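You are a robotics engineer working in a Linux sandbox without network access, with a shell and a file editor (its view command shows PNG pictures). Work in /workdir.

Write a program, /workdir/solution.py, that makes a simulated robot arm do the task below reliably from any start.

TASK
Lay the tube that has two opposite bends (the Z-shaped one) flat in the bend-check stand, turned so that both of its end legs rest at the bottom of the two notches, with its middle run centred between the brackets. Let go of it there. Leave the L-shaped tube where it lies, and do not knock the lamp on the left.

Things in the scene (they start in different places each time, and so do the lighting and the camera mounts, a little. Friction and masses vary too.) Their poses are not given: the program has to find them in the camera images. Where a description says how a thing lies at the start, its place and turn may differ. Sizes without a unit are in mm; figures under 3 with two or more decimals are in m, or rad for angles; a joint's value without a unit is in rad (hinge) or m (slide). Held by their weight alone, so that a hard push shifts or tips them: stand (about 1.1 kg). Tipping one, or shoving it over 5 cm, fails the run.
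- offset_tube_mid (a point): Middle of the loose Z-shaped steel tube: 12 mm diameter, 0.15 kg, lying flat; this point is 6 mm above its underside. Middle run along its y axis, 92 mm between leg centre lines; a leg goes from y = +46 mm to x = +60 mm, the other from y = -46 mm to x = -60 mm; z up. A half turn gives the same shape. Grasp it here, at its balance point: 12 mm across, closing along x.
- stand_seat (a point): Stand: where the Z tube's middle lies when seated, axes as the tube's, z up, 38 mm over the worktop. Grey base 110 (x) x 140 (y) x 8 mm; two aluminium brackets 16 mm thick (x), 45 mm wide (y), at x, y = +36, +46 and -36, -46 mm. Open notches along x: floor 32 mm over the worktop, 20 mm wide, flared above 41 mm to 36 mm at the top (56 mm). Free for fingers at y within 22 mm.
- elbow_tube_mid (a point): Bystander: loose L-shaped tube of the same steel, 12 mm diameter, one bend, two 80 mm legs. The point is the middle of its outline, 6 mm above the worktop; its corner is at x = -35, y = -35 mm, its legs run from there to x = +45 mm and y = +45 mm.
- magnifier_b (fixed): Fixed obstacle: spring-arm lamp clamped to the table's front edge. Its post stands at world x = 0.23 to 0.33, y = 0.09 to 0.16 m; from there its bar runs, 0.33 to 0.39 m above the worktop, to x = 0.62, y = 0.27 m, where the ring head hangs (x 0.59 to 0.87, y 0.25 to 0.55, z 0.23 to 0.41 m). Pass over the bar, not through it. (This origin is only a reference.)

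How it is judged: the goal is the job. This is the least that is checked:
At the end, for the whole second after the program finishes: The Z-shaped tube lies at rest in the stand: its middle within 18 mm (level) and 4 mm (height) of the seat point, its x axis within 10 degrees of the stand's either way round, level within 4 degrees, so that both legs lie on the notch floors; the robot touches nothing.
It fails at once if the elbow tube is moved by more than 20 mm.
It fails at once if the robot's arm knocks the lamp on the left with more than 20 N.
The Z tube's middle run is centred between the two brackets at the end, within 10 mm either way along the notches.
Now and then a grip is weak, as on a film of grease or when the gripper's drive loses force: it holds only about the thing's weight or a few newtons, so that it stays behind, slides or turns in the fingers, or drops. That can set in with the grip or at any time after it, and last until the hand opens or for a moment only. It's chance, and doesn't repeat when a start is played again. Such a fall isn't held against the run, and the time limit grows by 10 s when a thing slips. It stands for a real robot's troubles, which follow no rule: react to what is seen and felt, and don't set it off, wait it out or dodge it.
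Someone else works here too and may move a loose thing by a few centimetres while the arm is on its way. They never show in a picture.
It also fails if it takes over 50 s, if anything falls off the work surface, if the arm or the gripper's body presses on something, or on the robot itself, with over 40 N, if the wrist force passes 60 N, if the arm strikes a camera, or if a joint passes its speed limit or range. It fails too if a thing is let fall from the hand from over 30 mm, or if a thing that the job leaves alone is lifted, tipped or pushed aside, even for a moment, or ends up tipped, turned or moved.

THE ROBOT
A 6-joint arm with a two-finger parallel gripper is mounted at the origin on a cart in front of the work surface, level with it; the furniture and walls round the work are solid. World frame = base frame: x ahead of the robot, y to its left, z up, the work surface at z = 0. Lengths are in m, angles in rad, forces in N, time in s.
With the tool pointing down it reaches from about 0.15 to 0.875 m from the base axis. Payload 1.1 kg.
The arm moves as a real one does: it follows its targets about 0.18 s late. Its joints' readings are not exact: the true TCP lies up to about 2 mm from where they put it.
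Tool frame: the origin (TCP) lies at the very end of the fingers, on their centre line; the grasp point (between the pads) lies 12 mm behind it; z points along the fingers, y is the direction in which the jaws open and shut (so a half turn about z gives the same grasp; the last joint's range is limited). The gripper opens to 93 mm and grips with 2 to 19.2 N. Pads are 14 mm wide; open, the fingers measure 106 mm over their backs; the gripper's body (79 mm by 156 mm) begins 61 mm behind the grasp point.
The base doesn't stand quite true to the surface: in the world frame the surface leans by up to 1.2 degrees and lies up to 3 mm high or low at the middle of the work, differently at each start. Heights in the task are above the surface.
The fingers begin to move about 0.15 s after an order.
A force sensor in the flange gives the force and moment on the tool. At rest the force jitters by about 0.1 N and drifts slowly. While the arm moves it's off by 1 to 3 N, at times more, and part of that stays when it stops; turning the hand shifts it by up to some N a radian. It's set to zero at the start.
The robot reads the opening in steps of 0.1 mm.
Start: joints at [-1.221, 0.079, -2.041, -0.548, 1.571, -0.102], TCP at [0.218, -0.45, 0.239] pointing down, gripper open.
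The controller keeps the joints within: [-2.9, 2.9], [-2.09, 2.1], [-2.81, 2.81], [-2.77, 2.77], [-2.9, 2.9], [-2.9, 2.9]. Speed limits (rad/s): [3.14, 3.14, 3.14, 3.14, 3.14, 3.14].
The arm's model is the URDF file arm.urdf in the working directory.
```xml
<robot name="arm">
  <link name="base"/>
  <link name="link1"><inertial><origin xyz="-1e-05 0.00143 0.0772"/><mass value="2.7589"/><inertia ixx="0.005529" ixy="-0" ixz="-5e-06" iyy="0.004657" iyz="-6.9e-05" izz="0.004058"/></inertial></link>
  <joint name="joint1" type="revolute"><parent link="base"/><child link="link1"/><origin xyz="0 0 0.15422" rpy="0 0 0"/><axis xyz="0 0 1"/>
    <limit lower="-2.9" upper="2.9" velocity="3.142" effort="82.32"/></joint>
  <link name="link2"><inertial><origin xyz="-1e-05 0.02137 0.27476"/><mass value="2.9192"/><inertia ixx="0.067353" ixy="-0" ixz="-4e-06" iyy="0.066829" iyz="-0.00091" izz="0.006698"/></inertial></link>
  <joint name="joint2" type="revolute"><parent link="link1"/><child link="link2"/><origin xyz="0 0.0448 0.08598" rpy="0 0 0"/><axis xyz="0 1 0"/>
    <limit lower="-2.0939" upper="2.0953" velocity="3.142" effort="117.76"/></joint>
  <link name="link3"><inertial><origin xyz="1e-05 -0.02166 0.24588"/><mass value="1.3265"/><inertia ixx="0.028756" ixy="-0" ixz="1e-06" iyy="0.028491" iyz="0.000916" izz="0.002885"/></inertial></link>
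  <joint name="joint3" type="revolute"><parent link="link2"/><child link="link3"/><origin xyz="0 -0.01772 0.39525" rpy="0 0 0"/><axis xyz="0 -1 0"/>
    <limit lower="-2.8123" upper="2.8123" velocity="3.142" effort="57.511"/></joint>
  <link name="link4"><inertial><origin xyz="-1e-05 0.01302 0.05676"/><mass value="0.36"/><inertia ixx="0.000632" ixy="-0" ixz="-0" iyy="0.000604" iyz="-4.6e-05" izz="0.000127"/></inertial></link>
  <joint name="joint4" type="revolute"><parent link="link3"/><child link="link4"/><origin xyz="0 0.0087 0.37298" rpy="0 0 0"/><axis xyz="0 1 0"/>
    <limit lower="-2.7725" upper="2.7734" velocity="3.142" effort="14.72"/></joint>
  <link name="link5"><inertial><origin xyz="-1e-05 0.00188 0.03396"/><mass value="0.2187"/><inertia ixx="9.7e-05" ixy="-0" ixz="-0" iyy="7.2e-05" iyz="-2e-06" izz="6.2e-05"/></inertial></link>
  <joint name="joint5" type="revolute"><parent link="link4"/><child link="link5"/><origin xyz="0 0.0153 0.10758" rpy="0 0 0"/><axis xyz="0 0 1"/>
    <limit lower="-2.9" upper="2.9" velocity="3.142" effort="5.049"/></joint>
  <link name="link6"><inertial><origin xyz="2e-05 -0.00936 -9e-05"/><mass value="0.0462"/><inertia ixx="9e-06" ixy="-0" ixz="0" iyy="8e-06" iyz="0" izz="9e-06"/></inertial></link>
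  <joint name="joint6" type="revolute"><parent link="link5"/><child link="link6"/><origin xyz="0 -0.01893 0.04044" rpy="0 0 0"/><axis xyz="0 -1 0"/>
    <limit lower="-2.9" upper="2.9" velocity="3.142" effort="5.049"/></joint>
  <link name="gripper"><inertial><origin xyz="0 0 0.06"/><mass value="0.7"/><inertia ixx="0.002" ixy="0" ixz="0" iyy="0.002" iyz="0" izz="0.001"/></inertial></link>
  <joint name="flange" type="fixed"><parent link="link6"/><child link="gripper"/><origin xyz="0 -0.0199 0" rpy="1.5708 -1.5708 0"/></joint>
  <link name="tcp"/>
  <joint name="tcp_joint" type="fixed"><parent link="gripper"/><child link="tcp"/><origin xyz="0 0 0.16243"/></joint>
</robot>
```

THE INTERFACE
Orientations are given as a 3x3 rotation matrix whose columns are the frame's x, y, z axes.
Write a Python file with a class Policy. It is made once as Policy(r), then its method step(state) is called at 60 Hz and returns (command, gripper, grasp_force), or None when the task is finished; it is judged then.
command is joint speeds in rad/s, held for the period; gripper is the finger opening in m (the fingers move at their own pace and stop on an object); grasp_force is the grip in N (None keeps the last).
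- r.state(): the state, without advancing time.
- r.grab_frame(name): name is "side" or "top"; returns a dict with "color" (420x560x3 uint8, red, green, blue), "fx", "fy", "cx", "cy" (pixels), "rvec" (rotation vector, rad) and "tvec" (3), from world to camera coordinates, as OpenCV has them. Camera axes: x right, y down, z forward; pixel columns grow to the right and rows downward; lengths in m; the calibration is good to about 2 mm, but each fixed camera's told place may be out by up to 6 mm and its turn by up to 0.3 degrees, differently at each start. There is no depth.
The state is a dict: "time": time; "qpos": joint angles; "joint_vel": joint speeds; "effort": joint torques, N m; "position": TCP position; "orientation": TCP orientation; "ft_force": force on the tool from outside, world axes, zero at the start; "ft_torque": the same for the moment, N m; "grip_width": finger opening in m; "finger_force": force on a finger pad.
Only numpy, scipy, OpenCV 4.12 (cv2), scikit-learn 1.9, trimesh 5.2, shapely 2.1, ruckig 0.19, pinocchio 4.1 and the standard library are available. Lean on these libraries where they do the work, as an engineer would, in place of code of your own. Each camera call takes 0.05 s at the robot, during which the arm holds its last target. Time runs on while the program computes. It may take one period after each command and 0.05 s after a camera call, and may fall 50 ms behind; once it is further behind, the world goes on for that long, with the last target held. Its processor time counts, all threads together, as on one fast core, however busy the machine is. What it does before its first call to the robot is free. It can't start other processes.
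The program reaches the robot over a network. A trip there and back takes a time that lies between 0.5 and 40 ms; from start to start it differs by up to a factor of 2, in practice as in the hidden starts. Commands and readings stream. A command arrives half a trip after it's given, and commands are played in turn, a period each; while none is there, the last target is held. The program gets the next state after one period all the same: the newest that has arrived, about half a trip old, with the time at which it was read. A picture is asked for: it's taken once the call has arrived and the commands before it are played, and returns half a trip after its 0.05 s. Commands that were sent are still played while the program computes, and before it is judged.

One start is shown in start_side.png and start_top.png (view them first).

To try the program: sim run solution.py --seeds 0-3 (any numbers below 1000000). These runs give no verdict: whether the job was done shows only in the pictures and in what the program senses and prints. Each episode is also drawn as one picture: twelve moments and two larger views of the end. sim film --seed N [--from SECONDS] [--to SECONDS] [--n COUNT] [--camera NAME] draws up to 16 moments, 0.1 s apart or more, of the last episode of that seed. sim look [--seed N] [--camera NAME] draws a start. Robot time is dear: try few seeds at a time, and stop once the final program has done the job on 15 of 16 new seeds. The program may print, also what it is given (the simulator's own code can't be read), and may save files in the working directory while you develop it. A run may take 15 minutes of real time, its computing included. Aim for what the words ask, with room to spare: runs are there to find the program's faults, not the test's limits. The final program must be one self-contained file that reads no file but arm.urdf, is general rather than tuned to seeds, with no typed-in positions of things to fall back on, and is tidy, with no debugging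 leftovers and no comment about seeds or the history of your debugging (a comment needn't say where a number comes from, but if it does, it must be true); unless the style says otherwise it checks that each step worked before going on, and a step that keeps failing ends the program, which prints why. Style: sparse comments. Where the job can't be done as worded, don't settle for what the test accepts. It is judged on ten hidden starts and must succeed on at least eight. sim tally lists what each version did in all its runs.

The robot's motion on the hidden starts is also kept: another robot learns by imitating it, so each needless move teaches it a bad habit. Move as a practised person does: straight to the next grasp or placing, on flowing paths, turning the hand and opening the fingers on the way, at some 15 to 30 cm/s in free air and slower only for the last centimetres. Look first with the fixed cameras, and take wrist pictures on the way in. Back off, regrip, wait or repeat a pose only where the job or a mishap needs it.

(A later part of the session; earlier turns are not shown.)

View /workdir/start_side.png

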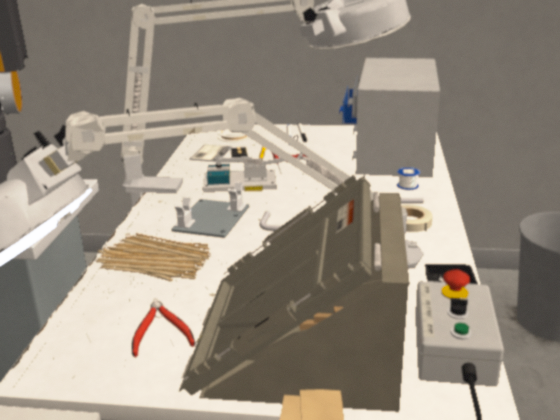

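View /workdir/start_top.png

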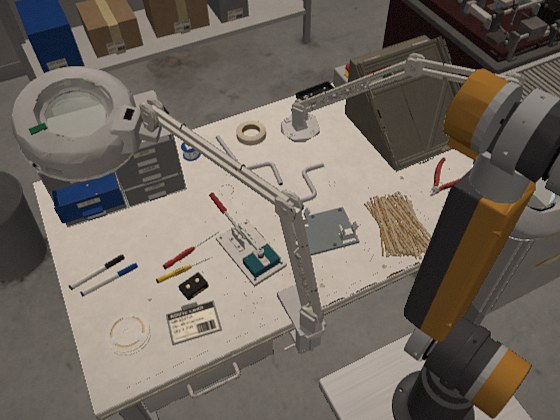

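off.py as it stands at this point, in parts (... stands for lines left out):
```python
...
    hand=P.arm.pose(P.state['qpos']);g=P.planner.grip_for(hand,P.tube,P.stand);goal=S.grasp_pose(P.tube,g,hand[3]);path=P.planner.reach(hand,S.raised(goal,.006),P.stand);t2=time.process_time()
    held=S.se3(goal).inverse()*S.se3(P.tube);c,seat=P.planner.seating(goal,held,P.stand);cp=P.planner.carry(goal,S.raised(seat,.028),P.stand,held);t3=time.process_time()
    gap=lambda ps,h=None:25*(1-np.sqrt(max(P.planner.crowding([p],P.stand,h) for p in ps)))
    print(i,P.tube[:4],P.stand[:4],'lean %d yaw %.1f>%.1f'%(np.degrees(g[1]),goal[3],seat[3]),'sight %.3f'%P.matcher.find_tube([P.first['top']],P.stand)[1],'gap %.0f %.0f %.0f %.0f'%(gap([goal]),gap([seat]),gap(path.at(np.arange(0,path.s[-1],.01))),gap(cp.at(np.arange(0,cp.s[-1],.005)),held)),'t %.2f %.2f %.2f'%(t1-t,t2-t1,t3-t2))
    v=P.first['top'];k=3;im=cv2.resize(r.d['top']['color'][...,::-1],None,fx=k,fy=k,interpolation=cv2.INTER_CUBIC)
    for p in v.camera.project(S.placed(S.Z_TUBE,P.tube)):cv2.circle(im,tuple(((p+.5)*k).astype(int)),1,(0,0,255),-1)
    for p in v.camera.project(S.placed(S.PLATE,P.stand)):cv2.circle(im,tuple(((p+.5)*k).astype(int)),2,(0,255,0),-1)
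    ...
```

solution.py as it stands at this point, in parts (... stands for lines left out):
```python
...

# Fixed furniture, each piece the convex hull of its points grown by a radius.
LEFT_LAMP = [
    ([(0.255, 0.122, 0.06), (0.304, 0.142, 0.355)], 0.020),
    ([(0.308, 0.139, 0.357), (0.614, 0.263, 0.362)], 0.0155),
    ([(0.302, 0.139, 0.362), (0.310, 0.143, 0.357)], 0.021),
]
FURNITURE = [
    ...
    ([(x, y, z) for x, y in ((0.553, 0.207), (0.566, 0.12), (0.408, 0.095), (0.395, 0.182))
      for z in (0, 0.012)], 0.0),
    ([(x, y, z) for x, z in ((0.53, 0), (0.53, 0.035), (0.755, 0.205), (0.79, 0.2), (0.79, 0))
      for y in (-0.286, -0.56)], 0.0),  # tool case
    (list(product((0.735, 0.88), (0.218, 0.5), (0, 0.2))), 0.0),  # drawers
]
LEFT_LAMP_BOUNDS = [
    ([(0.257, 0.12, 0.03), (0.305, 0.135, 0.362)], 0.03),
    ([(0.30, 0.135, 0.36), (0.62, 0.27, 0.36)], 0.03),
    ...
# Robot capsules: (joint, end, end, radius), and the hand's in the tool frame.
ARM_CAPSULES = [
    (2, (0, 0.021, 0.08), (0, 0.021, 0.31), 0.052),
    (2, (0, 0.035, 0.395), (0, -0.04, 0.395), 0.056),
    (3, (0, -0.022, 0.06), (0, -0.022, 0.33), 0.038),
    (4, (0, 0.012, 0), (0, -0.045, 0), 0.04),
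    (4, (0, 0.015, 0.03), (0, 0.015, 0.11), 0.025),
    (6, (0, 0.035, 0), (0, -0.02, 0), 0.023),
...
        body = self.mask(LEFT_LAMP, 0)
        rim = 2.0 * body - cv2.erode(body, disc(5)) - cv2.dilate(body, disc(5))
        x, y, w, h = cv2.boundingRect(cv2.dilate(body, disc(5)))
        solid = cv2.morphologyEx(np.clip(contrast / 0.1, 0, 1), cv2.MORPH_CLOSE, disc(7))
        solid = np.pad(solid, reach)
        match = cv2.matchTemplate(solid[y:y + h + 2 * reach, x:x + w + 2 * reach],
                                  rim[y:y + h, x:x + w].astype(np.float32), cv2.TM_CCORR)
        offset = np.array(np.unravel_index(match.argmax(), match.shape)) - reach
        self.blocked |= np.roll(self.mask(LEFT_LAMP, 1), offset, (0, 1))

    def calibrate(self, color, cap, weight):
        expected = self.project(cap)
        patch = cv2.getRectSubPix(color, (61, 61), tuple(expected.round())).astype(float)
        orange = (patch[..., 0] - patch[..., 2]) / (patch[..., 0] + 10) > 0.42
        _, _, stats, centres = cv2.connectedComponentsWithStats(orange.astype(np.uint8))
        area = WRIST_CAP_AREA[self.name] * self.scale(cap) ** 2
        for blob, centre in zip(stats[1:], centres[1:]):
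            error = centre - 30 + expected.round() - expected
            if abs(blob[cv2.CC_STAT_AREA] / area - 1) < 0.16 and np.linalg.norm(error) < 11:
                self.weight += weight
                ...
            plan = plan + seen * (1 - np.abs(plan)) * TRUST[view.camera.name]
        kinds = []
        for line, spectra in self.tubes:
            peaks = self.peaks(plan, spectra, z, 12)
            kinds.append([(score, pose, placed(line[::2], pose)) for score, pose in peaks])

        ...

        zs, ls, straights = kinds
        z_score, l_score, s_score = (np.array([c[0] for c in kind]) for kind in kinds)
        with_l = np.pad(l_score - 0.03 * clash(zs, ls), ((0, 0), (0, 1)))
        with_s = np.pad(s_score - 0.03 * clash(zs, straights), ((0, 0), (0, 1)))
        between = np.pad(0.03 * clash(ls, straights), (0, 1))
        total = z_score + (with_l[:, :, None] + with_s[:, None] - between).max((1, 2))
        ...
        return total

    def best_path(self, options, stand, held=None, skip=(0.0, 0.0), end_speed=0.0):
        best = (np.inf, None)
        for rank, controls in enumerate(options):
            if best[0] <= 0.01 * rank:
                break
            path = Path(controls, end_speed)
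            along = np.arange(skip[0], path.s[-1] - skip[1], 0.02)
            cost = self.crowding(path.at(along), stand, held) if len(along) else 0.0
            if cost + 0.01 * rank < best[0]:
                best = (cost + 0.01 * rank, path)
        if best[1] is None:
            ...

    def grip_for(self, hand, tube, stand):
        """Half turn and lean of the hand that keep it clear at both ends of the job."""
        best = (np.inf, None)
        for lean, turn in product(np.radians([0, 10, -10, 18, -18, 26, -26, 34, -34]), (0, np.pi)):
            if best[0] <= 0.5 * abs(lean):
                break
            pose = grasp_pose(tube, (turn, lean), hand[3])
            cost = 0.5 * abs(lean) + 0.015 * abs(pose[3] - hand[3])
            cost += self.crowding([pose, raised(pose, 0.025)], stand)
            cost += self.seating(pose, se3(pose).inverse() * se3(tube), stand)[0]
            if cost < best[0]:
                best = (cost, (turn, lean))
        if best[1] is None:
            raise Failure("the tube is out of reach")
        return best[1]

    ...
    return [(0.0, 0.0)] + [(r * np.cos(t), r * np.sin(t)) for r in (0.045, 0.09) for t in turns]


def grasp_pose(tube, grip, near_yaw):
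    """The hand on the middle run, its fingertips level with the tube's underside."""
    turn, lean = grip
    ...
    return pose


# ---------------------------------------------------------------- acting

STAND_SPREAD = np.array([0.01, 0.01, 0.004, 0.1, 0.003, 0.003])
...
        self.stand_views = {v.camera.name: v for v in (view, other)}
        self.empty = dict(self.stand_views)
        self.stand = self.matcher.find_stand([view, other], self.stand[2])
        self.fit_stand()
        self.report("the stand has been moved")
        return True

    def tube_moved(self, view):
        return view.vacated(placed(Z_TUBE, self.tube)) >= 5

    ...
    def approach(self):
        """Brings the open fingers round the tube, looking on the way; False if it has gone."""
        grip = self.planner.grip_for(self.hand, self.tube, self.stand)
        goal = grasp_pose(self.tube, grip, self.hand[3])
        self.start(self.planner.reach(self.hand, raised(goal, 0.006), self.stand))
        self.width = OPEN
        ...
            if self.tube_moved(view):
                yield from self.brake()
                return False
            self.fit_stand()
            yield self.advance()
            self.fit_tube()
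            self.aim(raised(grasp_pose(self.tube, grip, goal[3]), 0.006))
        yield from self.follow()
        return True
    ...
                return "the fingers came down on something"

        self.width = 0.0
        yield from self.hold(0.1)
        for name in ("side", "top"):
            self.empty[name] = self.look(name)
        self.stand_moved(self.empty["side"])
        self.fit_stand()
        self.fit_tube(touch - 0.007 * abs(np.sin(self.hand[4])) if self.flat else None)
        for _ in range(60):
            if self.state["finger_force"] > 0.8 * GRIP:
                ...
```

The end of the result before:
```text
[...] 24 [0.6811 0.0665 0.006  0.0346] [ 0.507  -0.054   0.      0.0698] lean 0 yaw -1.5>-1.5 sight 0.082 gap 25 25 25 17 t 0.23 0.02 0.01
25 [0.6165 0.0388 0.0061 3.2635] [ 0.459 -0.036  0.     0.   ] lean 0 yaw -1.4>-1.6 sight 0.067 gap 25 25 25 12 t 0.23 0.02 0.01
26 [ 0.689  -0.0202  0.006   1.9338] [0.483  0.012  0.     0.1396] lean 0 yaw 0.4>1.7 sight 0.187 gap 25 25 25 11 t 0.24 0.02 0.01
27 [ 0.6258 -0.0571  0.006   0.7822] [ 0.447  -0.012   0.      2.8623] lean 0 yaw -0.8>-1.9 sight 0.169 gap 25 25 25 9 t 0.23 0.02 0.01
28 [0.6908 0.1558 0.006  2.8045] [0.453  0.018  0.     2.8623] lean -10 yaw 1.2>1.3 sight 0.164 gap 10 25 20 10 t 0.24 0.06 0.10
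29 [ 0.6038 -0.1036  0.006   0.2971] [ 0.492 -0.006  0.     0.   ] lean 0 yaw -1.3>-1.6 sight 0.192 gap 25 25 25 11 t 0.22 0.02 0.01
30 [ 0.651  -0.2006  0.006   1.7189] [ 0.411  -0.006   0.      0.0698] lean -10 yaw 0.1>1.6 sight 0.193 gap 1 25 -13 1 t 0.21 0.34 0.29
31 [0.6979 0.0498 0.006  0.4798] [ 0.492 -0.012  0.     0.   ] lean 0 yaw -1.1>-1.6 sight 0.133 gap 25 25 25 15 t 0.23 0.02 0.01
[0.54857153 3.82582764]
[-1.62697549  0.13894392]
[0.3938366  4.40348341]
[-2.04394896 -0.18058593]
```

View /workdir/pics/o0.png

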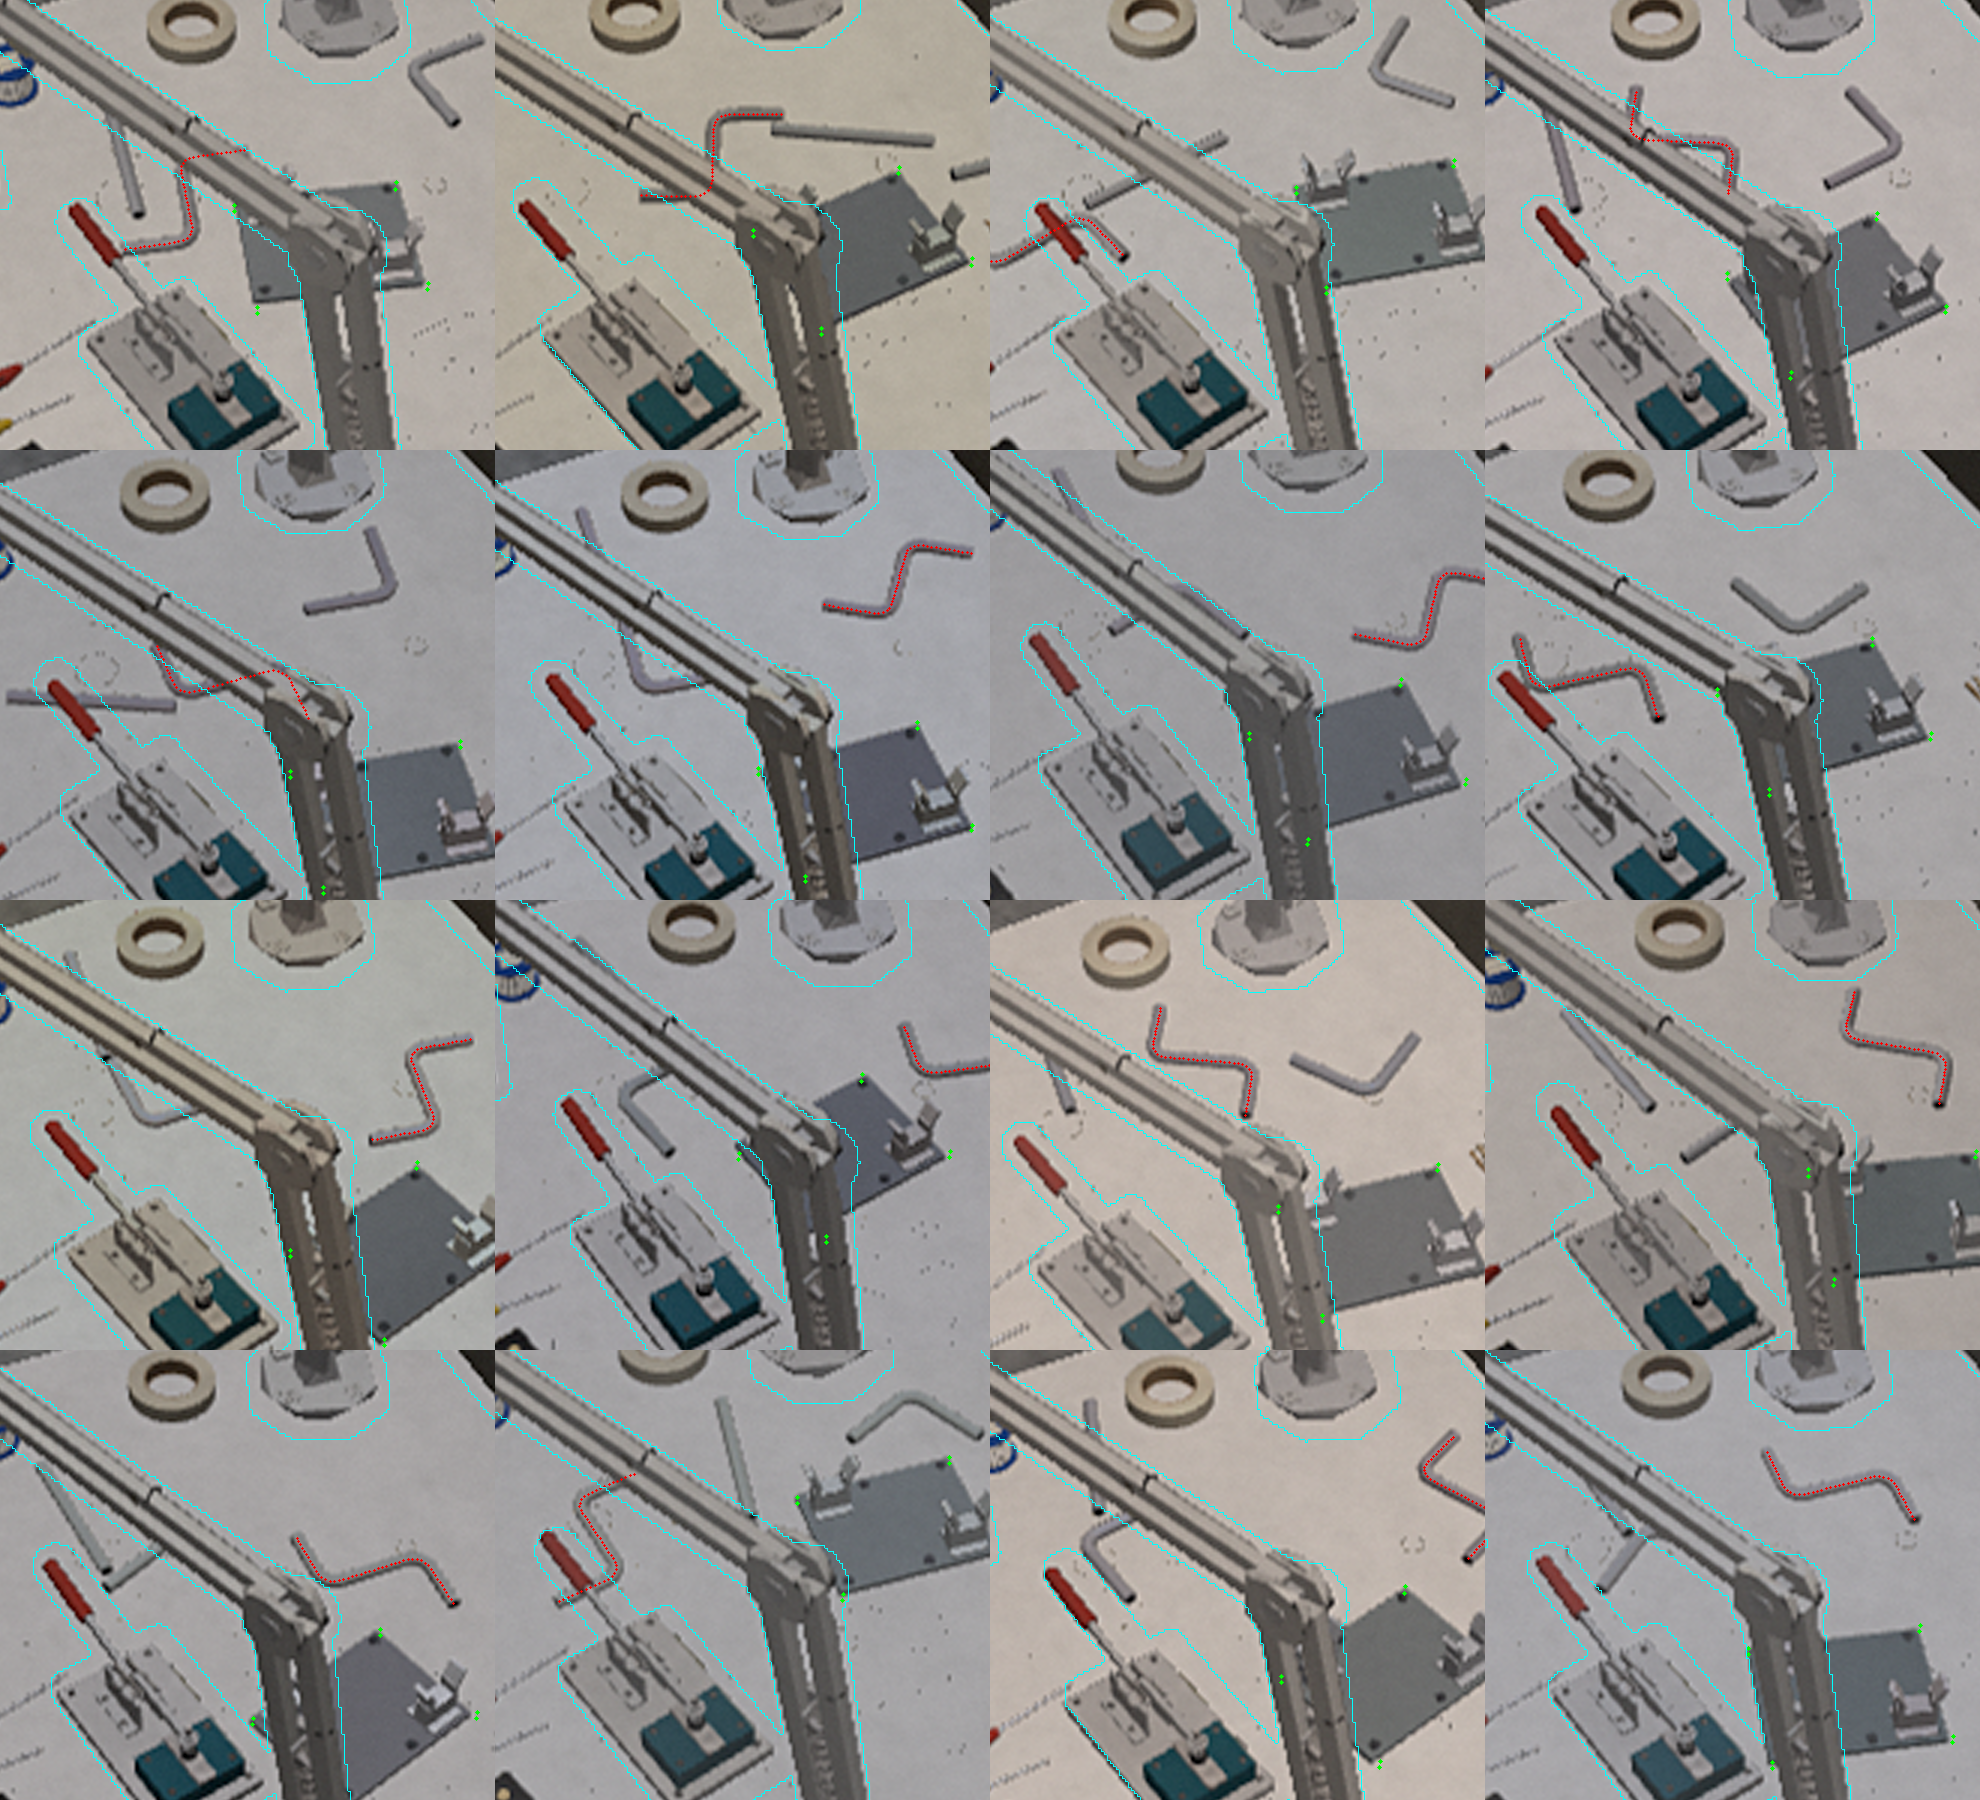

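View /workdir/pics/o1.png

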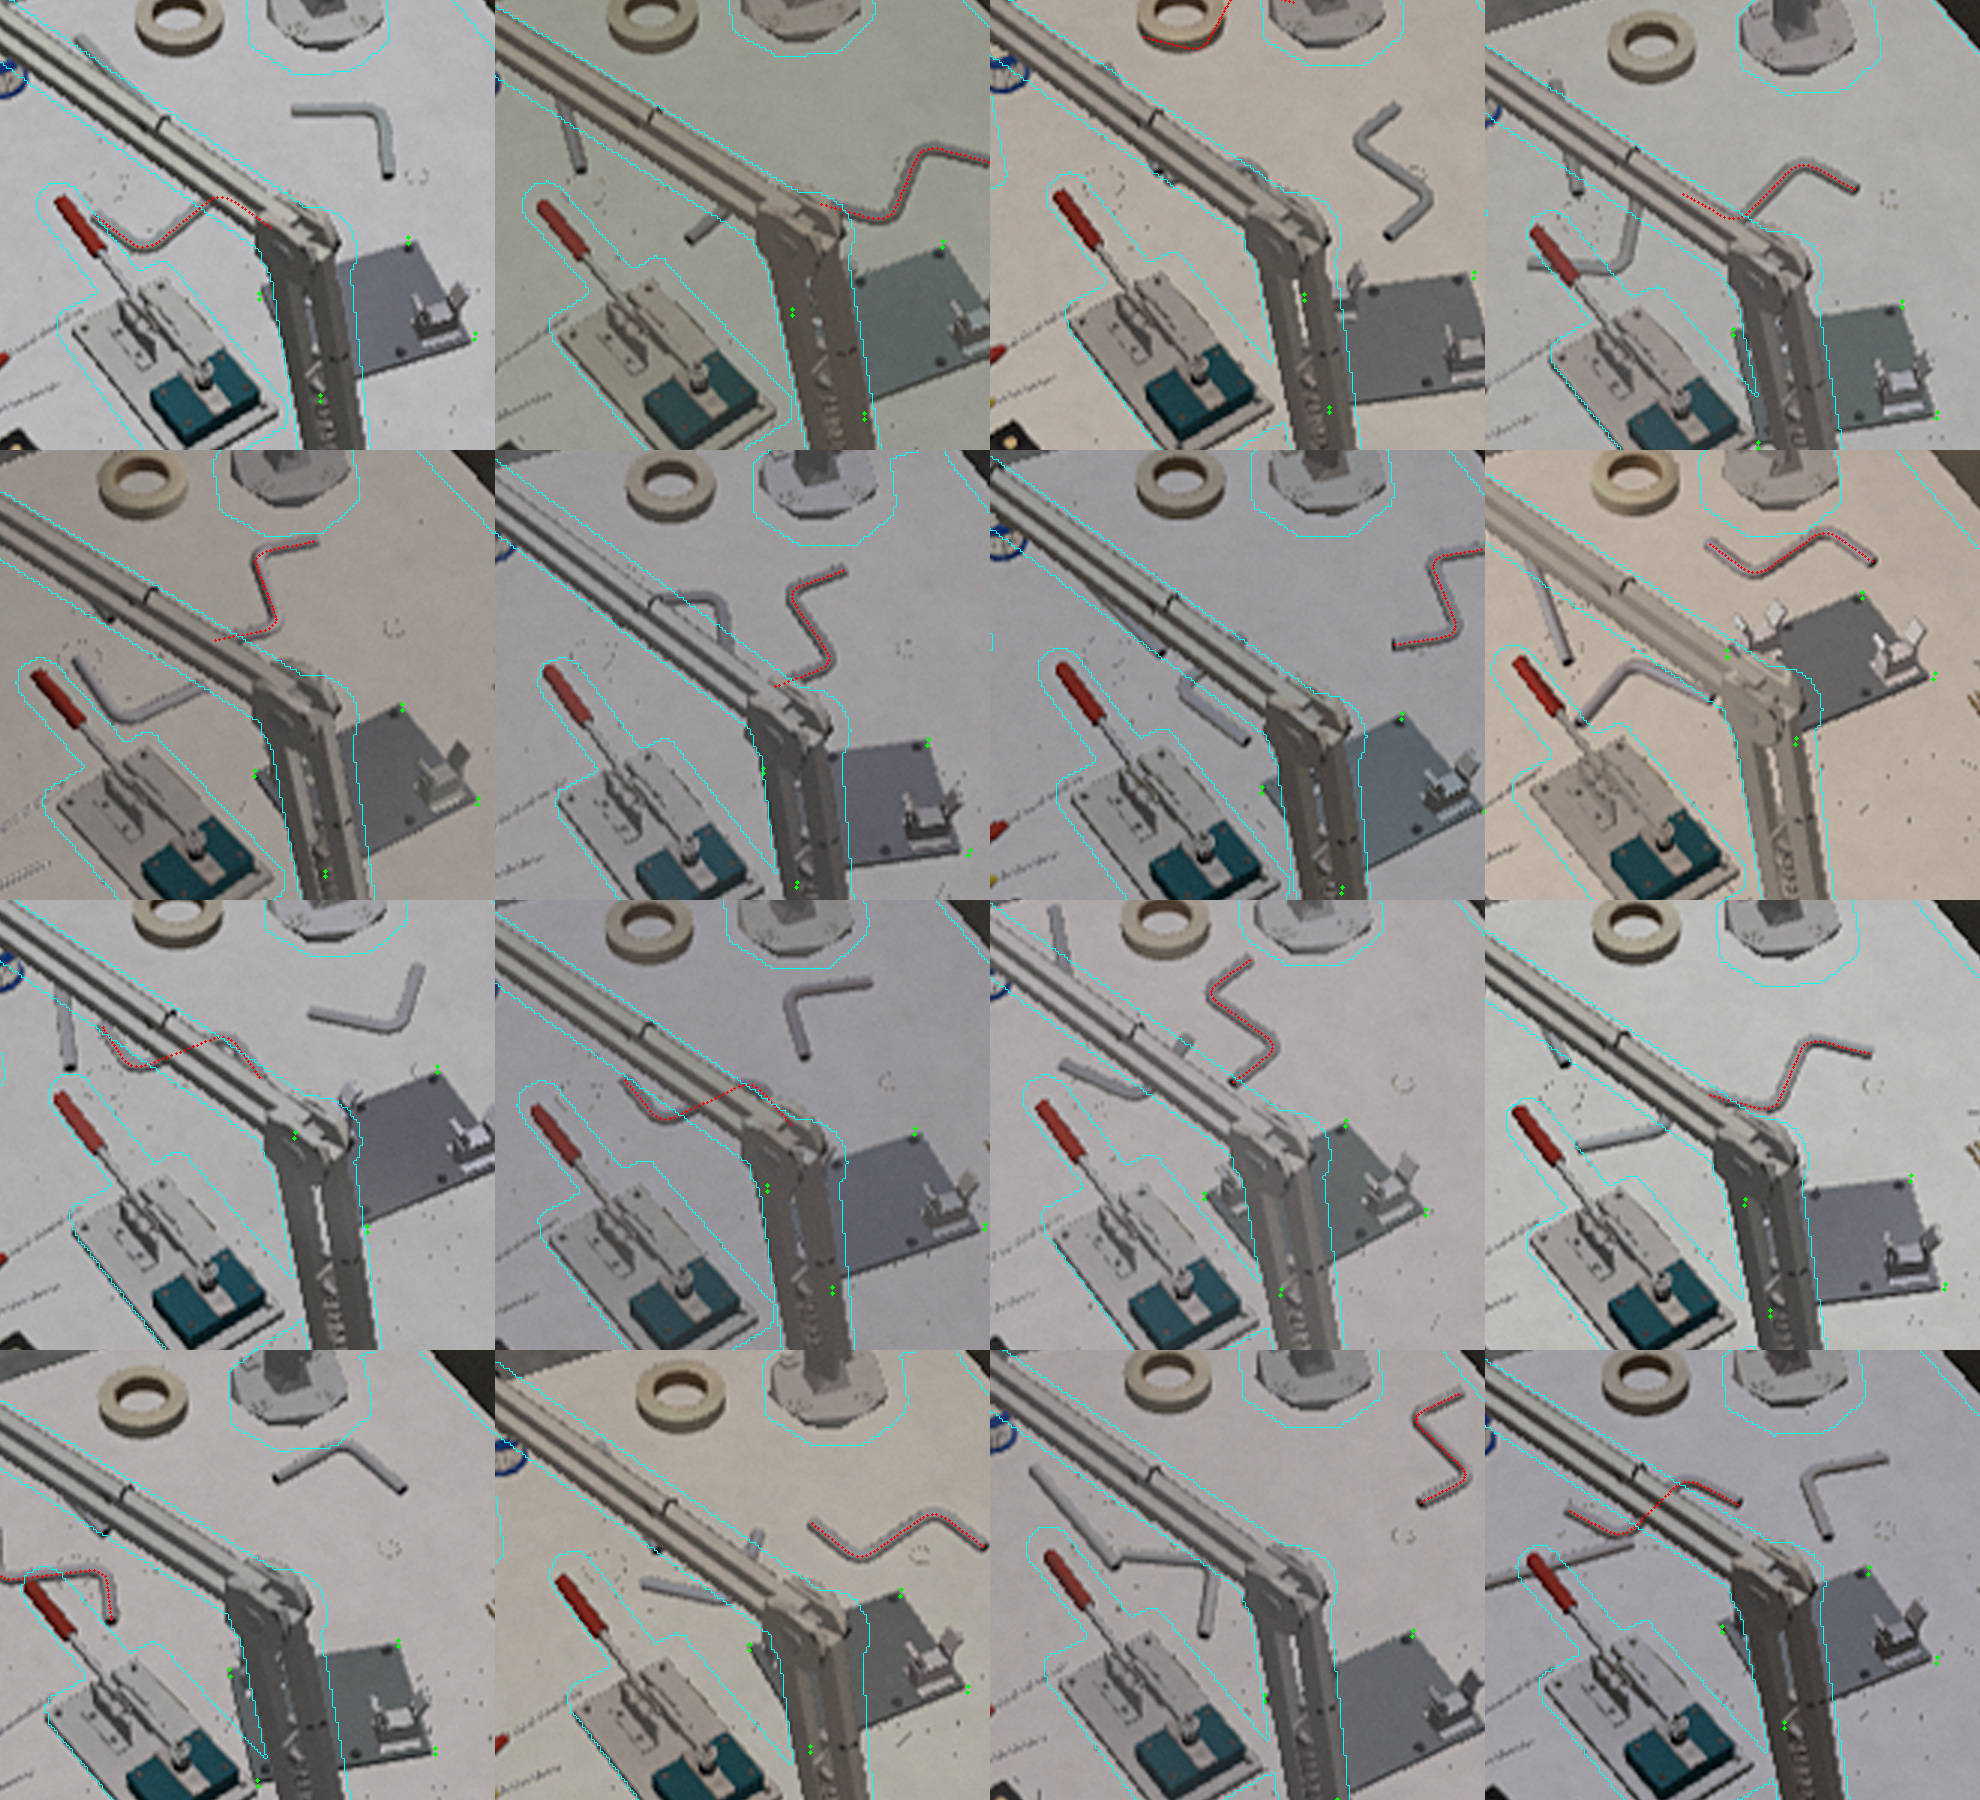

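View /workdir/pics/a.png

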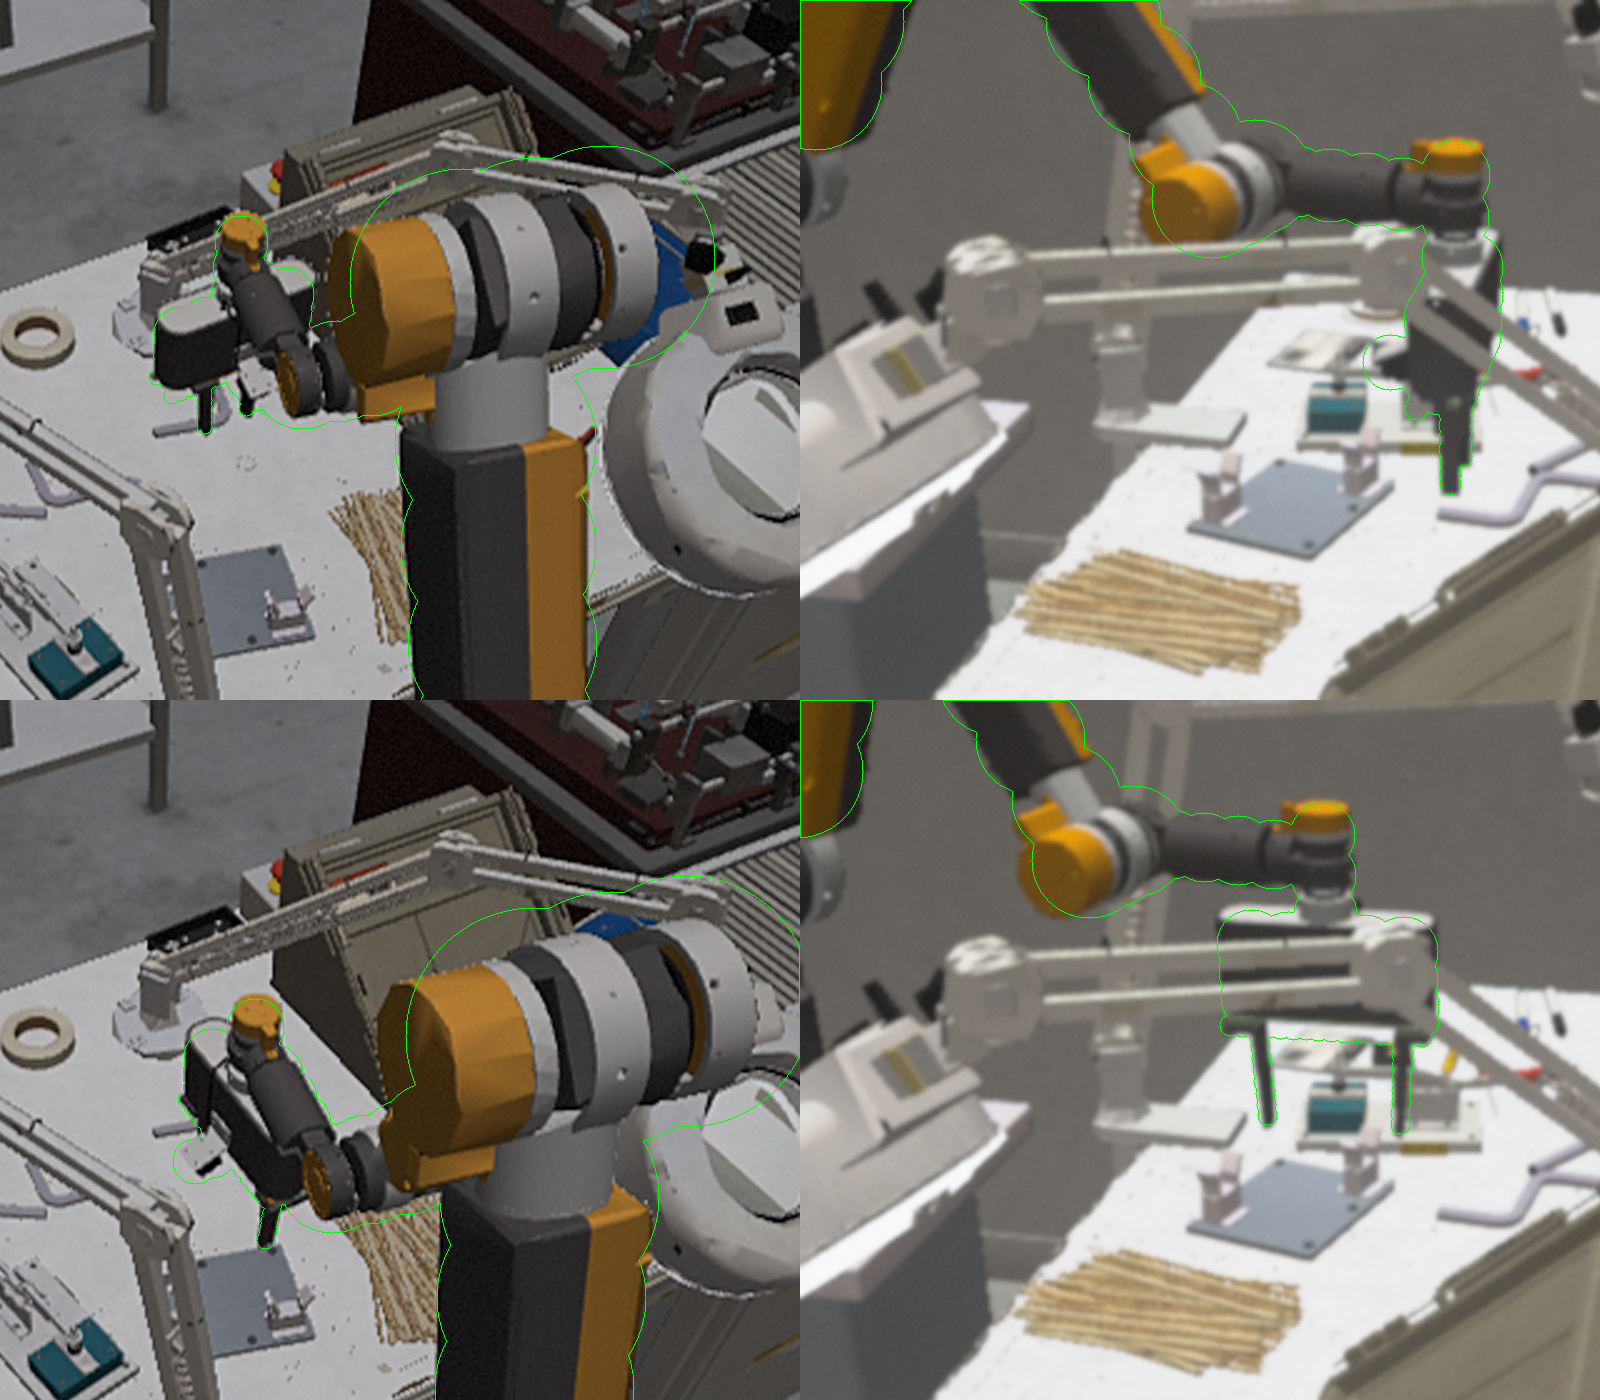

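```bash
cd /workdir; python - <<'E'
s=open('solution.py').read()
def rep(a,b):
    global s
    assert s.count(a)==1,a
    s=s.replace(a,b)
rep('''(0, 0.035, 0.395), (0, -0.04, 0.395), 0.056''','''(0, 0.06, 0.395), (0, -0.045, 0.395), 0.048''')
rep('''(0, 0.012, 0), (0, -0.045, 0), 0.04''','''(0, 0.015, 0), (0, -0.06, 0), 0.038''')
rep('''0.0),  # drawers
''','''0.0),  # drawers
    ([(0.835, -0.04, 0.0), (0.835, 0.015, 0.0)], 0.035),  # tape roll
''')
rep('''(0.614, 0.263, 0.362)], 0.0155)''','''(0.614, 0.263, 0.362)], 0.0145)''')
rep('''for y in (-0.286, -0.56)''','''for y in (-0.288, -0.56)''')
a=s.index("        reach = 8\n");b=s.index("    def calibrate")
s=s[:a]+'''        solid = cv2.morphologyEx(np.clip(contrast / 0.1, 0, 1), cv2.MORPH_CLOSE, disc(7))

        def best_offset(pieces, around, reach):
            body = self.mask(pieces, 0)
            rim = 2.0 * body - cv2.erode(body, disc(5)) - cv2.dilate(body, disc(5))
            rows, columns = np.nonzero(rim)
            offsets = around + np.array(list(product(range(-reach, reach + 1), repeat=2)))
            under = solid.take((rows + offsets[:, :1]) * self.shape[1] + columns + offsets[:, 1:], mode="clip")
            return offsets[(under @ rim[rows, columns]).argmax()]

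        whole = best_offset(LEFT_LAMP, 0, 8)
        for pieces in (LEFT_LAMP[:1], LEFT_LAMP[1:]):
            self.blocked |= np.roll(self.mask(pieces, 1), best_offset(pieces, whole, 2), (0, 1))

'''+s[b:]
rep('''    ([(0.255, 0.122, 0.06), (0.304, 0.142, 0.355)], 0.020),
    ([(0.308, 0.139, 0.357), (0.614, 0.263, 0.362)], 0.0145),
''','''    ([(0.308, 0.139, 0.357), (0.614, 0.263, 0.362)], 0.0145),
    ([(0.255, 0.122, 0.06), (0.304, 0.142, 0.355)], 0.020),
''')
rep("peaks = self.peaks(plan, spectra, z, 12)","peaks = self.peaks(plan, spectra, z, 20)")
rep("l_score - 0.03 * clash(zs, ls)","l_score - 0.025 - 0.03 * clash(zs, ls)")
rep("s_score - 0.03 * clash(zs, straights)","s_score - 0.025 - 0.03 * clash(zs, straights)")
a=s.index("        best = (np.inf, None)\n        for lean, turn");b=s.index("            cost += self.crowding([pose, raised(pose, 0.025)]")
s=s[:a]+'''        best = (np.inf, None)
        for (lean, roll), turn in product(LEANS, (0, np.pi)):
            cost = lean_cost((lean, roll))
            if best[0] <= cost:
                break
            pose = grasp_pose(tube, (turn, lean, roll), hand[3])
            cost += 0.015 * abs(pose[3] - hand[3])
'''+s[b:]
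rep('''            cost += self.seating(pose, se3(pose).inverse() * se3(tube), stand)[0]
            if cost < best[0]:
                best = (cost, (turn, lean))''','''            if cost < best[0]:
                cost += self.seating(pose, se3(pose).inverse() * se3(tube), stand)[0]
            if cost < best[0]:
                best = (cost, (turn, lean, roll))''')
a=s.index("def grasp_pose");b=s.index("# ---------------------------------------------------------------- acting")
s=s[:a]+'''def lean_cost(angles):
    return 0.5 * abs(angles[0]) + 1.8 * abs(angles[1])


LEANS = sorted(product(np.radians([0, 10, -10, 18, -18, 26, -26, 34, -34]), np.radians([0, 7, -7, 12, -12])),
               key=lean_cost)


def tip_drop(hand, width):
    """How far the lowest fingertip corner lies below the TCP."""
    return 0.007 * abs(np.sin(hand[4])) + (width / 2 + 0.005) * abs(np.sin(hand[5]))


def grasp_pose(tube, grip, near_yaw, width=2 * TUBE_R):
    """The hand on the middle run, its fingertips level with the tube's underside."""
    turn, lean, roll = grip
    run = se3(tube).rotation[:, 1] * np.cos(turn)
    yaw = near_yaw + wrapped(np.arctan2(run[1], run[0]) - near_yaw)
    pose = np.r_[tube[:3], yaw, lean, roll]
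    pose[:3] -= se3(pose).rotation[:, 2] * (TUBE_R - tip_drop(pose, 2 * TUBE_R))
    return raised(pose, tip_drop(pose, width) - tip_drop(pose, 2 * TUBE_R))


'''+s[b:]
rep("goal = grasp_pose(self.tube, grip, self.hand[3])","goal = grasp_pose(self.tube, grip, self.hand[3], OPEN)")
rep("grasp_pose(self.tube, grip, goal[3])","grasp_pose(self.tube, grip, goal[3], OPEN)")
rep('''        yield from self.hold(0.1)
''','''        yield from self.hold(0.1)
        yield from self.ease_off(raised(self.hand, tip_drop(self.hand, 2 * TUBE_R) - tip_drop(self.hand, OPEN)))
''')
rep("touch - 0.007 * abs(np.sin(self.hand[4]))","touch - tip_drop(self.hand, OPEN)")
rep('''            self.fit_stand()
            yield self.advance()
''','''            self.fit_stand()
            yield self.advance()
            if self.tube_views == [self.first["top"]] and view.camera.weight and self.cameras["side"].weight:
                self.tube_views = list(self.first.values())
''')
open('solution.py','w').write(s)
E
sed -i "s/'lean %d yaw/'lean %d %d yaw/; s/(np.degrees(g\[1\]),/(np.degrees(g[1]),np.degrees(g[2]),/" off.py
cat >> off.py <<'E'
    
E
python - <<'E'
s=open('/workdir/off.py').read()
s=s.replace("    v=P.first['top']","""    if len(seeds)<8:
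      q=P.state['qpos']
      for p in path.at(np.arange(0,path.s[-1],.02)):
        q=P.arm.solve(p,q);B=P.arm.body(q,.036);c=np.clip(((B[:,:3]-P.planner.LOW)/.005).round().astype(int),0,np.array(P.planner.field.shape)-1);gp=P.planner.field[tuple(c.T)]-B[:,3];j=gp.argmin()
        if gp[j]<.02:print('   ',p,B[j],'%.3f'%gp[j])
    v=P.first['top']""")
open('/workdir/off.py','w').write(s)
E
export OMP_NUM_THREADS=1; python off.py 2 30 14 28; python off.py
```

```text
init 7.511192560195923
2 [0.6592 0.1849 0.006  0.1853] [ 0.531  -0.084   0.      2.8623] lean 34 -12 yaw -1.4>-1.9 sight 0.154 gap 18 13 -3 10 t 0.26 0.51 0.25
    [ 0.6592  0.166   0.0585 -1.3855  0.5934 -0.2094] [0.6404 0.1566 0.0671 0.008 ] 0.011
    [ 0.6592  0.18    0.0445 -1.3855  0.5934 -0.2094] [0.6404 0.1706 0.0532 0.008 ] -0.003
    [ 0.6592  0.1846  0.0252 -1.3855  0.5934 -0.2094] [0.6451 0.1657 0.0488 0.008 ] 0.006
30 [ 0.651  -0.2006  0.006   1.7188] [ 0.411  -0.006   0.      0.0698] lean -18 -12 yaw 0.1>1.6 sight 0.193 gap 20 18 13 9 t 0.23 0.42 0.09
    [ 0.6374 -0.2008  0.0536  0.1481 -0.3142 -0.2094] [ 0.603  -0.2356  0.1742  0.025 ] 0.016
    [ 0.649  -0.2008  0.0377  0.1481 -0.3142 -0.2094] [ 0.608  -0.2324  0.1769  0.025 ] 0.014
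    [ 0.6515 -0.2008  0.0179  0.1481 -0.3142 -0.2094] [ 0.6172 -0.2582  0.1028  0.008 ] 0.020
14 [ 0.6098 -0.1764  0.006   2.0195] [ 0.465  -0.03    0.      0.2793] lean -10 0 yaw 0.4>1.9 sight 0.195 gap 25 25 12 13 t 0.23 0.31 0.04
    [ 0.6033 -0.1687  0.047   0.4487 -0.1745  0.    ] [ 0.6056 -0.2287  0.1829  0.025 ] 0.013
    [ 0.6097 -0.1752  0.0296  0.4487 -0.1745  0.    ] [ 0.612  -0.2351  0.1655  0.025 ] 0.017
28 [0.6908 0.1558 0.006  2.8046] [0.453  0.018  0.     2.8623] lean 0 7 yaw 1.2>1.3 sight 0.164 gap 17 25 20 17 t 0.23 0.06 0.11
    [0.6903 0.156  0.0103 1.2338 0.     0.1222] [0.2327 0.0978 0.4318 0.052 ] 0.020
init 5.6374077796936035
0 [0.6591 0.0756 0.006  1.2932] [ 0.561  -0.009   0.      2.8623] lean 0 0 yaw -0.3>1.3 sight 0.116 gap 25 25 25 10 t 0.26 0.02 0.01
1 [0.649  0.0142 0.006  1.0579] [ 0.504 -0.045  0.     0.   ] lean 0 0 yaw -0.5>-1.6 sight 0.116 gap 25 25 25 13 t 0.21 0.02 0.01
2 [0.6592 0.1849 0.006  0.1853] [ 0.531  -0.084   0.      2.8623] lean 34 -12 yaw -1.4>-1.9 sight 0.154 gap 18 13 -3 10 t 0.22 0.50 0.24
3 [0.702  0.0276 0.006  2.5971] [ 0.495 -0.012  0.     0.   ] lean 0 0 yaw -2.1>-1.6 sight 0.090 gap 25 25 25 17 t 0.22 0.02 0.01
4 [0.6072 0.0389 0.006  3.0297] [ 0.429  -0.009   0.      2.8623] lean 0 0 yaw -1.7>-1.9 sight 0.067 gap 25 25 25 13 t 0.22 0.01 0.01
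5 [ 0.6413 -0.1529  0.006   0.849 ] [ 0.447 -0.006  0.     3.002] lean 0 0 yaw -0.7>-1.7 sight 0.191 gap 25 25 25 17 t 0.24 0.02 0.01
6 [ 0.5802 -0.153   0.006   0.8963] [ 0.465 -0.021  0.     0.   ] lean 0 0 yaw -0.7>-1.6 sight 0.190 gap 25 25 25 18 t 0.26 0.01 0.01
7 [0.6493 0.1105 0.006  2.892 ] [ 0.516 -0.036  0.     3.002] lean 0 0 yaw 1.3>1.4 sight 0.167 gap 23 25 25 14 t 0.25 0.02 0.01
8 [ 0.5696 -0.1351  0.006   1.3099] [ 0.432  -0.03    0.      0.2094] lean 0 0 yaw -0.3>-1.4 sight 0.193 gap 25 25 25 14 t 0.23 0.01 0.01
9 [ 0.5894 -0.17    0.006   2.9192] [ 0.546  -0.024   0.      0.2793] lean 0 0 yaw -1.8>-1.3 sight 0.194 gap 25 25 22 15 t 0.25 0.05 0.02
10 [ 0.6825 -0.0074  0.006   2.5066] [ 0.441  -0.042   0.      2.9322] lean 0 0 yaw -2.2>-1.8 sight 0.193 gap 25 25 25 9 t 0.23 0.02 0.01
11 [ 0.6241 -0.1247  0.006   2.4945] [ 0.456  -0.045   0.      2.8623] lean 0 0 yaw -2.2>-1.9 sight 0.191 gap 22 25 22 12 t 0.23 0.05 0.01
12 [ 0.5624 -0.0784  0.006   3.1056] [0.429  0.     0.     0.2793] lean 0 0 yaw -1.6>-1.3 sight 0.185 gap 25 25 25 13 t 0.21 0.01 0.01
13 [0.6741 0.1326 0.006  1.6232] [ 0.57  -0.096  0.     3.002] lean 0 0 yaw 0.1>1.4 sight 0.123 gap 16 25 23 11 t 0.23 0.02 0.28
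14 [ 0.6098 -0.1764  0.006   2.0195] [ 0.465  -0.03    0.      0.2793] lean -10 0 yaw 0.4>1.9 sight 0.195 gap 25 25 12 13 t 0.24 0.31 0.04
15 [ 0.6543 -0.09    0.006   3.0213] [0.453  0.006  0.     2.8623] lean 0 0 yaw -1.7>-1.9 sight 0.192 gap 25 25 25 11 t 0.23 0.01 0.01
16 [0.6141 0.0797 0.006  0.3844] [ 0.462 -0.015  0.     0.   ] lean 0 0 yaw -1.2>-1.6 sight 0.111 gap 25 25 25 12 t 0.24 0.02 0.01
17 [ 0.5504 -0.1045  0.0059  0.7077] [ 0.426 -0.027  0.     0.   ] lean 0 0 yaw -0.9>-1.6 sight 0.166 gap 25 25 25 17 t 0.23 0.01 0.01
18 [ 0.5866 -0.0949  0.006   1.9442] [ 0.423  -0.018   0.      2.8623] lean 0 0 yaw 0.4>1.3 sight 0.194 gap 25 25 25 10 t 0.24 0.02 0.01
19 [ 0.6335 -0.0182  0.006   0.4502] [0.441  0.024  0.     2.8623] lean 0 0 yaw -1.1>-1.9 sight 0.129 gap 25 25 25 15 t 0.21 0.02 0.01
20 [ 0.6752 -0.0514  0.006   1.331 ] [ 0.45  -0.015  0.     0.   ] lean 0 0 yaw -0.2>-1.6 sight 0.145 gap 25 25 25 12 t 0.21 0.02 0.01
21 [ 0.6426 -0.0519  0.006   1.5983] [ 0.453  -0.006   0.      2.9322] lean 0 0 yaw 0.0>1.4 sight 0.171 gap 25 25 25 11 t 0.22 0.02 0.01
22 [ 0.6154 -0.1714  0.006   1.3552] [ 0.45   -0.012   0.      0.1396] lean 0 0 yaw -0.2>-1.4 sight 0.194 gap 25 25 19 16 t 0.23 0.06 0.01
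23 [ 0.6962 -0.1104  0.006   0.3037] [ 0.564  -0.078   0.      0.0698] lean -10 0 yaw -1.3>-1.5 sight 0.193 gap 23 25 23 14 t 0.22 0.03 0.02
24 [0.6808 0.0664 0.006  0.0303] [ 0.507  -0.054   0.      0.0698] lean 0 0 yaw -1.5>-1.5 sight 0.093 gap 25 25 25 17 t 0.21 0.02 0.01
25 [0.6167 0.0385 0.006  0.1295] [ 0.459 -0.036  0.     0.   ] lean 0 0 yaw -1.4>-1.6 sight 0.107 gap 25 25 25 13 t 0.22 0.02 0.01
26 [ 0.6889 -0.0202  0.006   1.936 ] [0.483  0.012  0.     0.1396] lean 0 0 yaw 0.4>1.7 sight 0.193 gap 25 25 25 10 t 0.22 0.02 0.01
27 [ 0.6258 -0.0571  0.006   0.7829] [ 0.447  -0.012   0.      2.8623] lean 0 0 yaw -0.8>-1.9 sight 0.169 gap 25 25 25 9 t 0.22 0.01 0.01
28 [0.6908 0.1558 0.006  2.8046] [0.453  0.018  0.     2.8623] lean 0 7 yaw 1.2>1.3 sight 0.164 gap 17 25 20 17 t 0.22 0.05 0.10
29 [ 0.6038 -0.1036  0.006   0.297 ] [ 0.492 -0.006  0.     0.   ] lean 0 0 yaw -1.3>-1.6 sight 0.192 gap 25 25 25 11 t 0.23 0.02 0.01
30 [ 0.651  -0.2006  0.006   1.7188] [ 0.411  -0.006   0.      0.0698] lean -18 -12 yaw 0.1>1.6 sight 0.193 gap 20 18 13 9 t 0.25 0.40 0.09
31 [0.6981 0.0498 0.006  0.4814] [ 0.492 -0.012  0.     0.   ] lean 0 0 yaw -1.1>-1.6 sight 0.136 gap 25 25 25 15 t 0.23 0.02 0.01
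```

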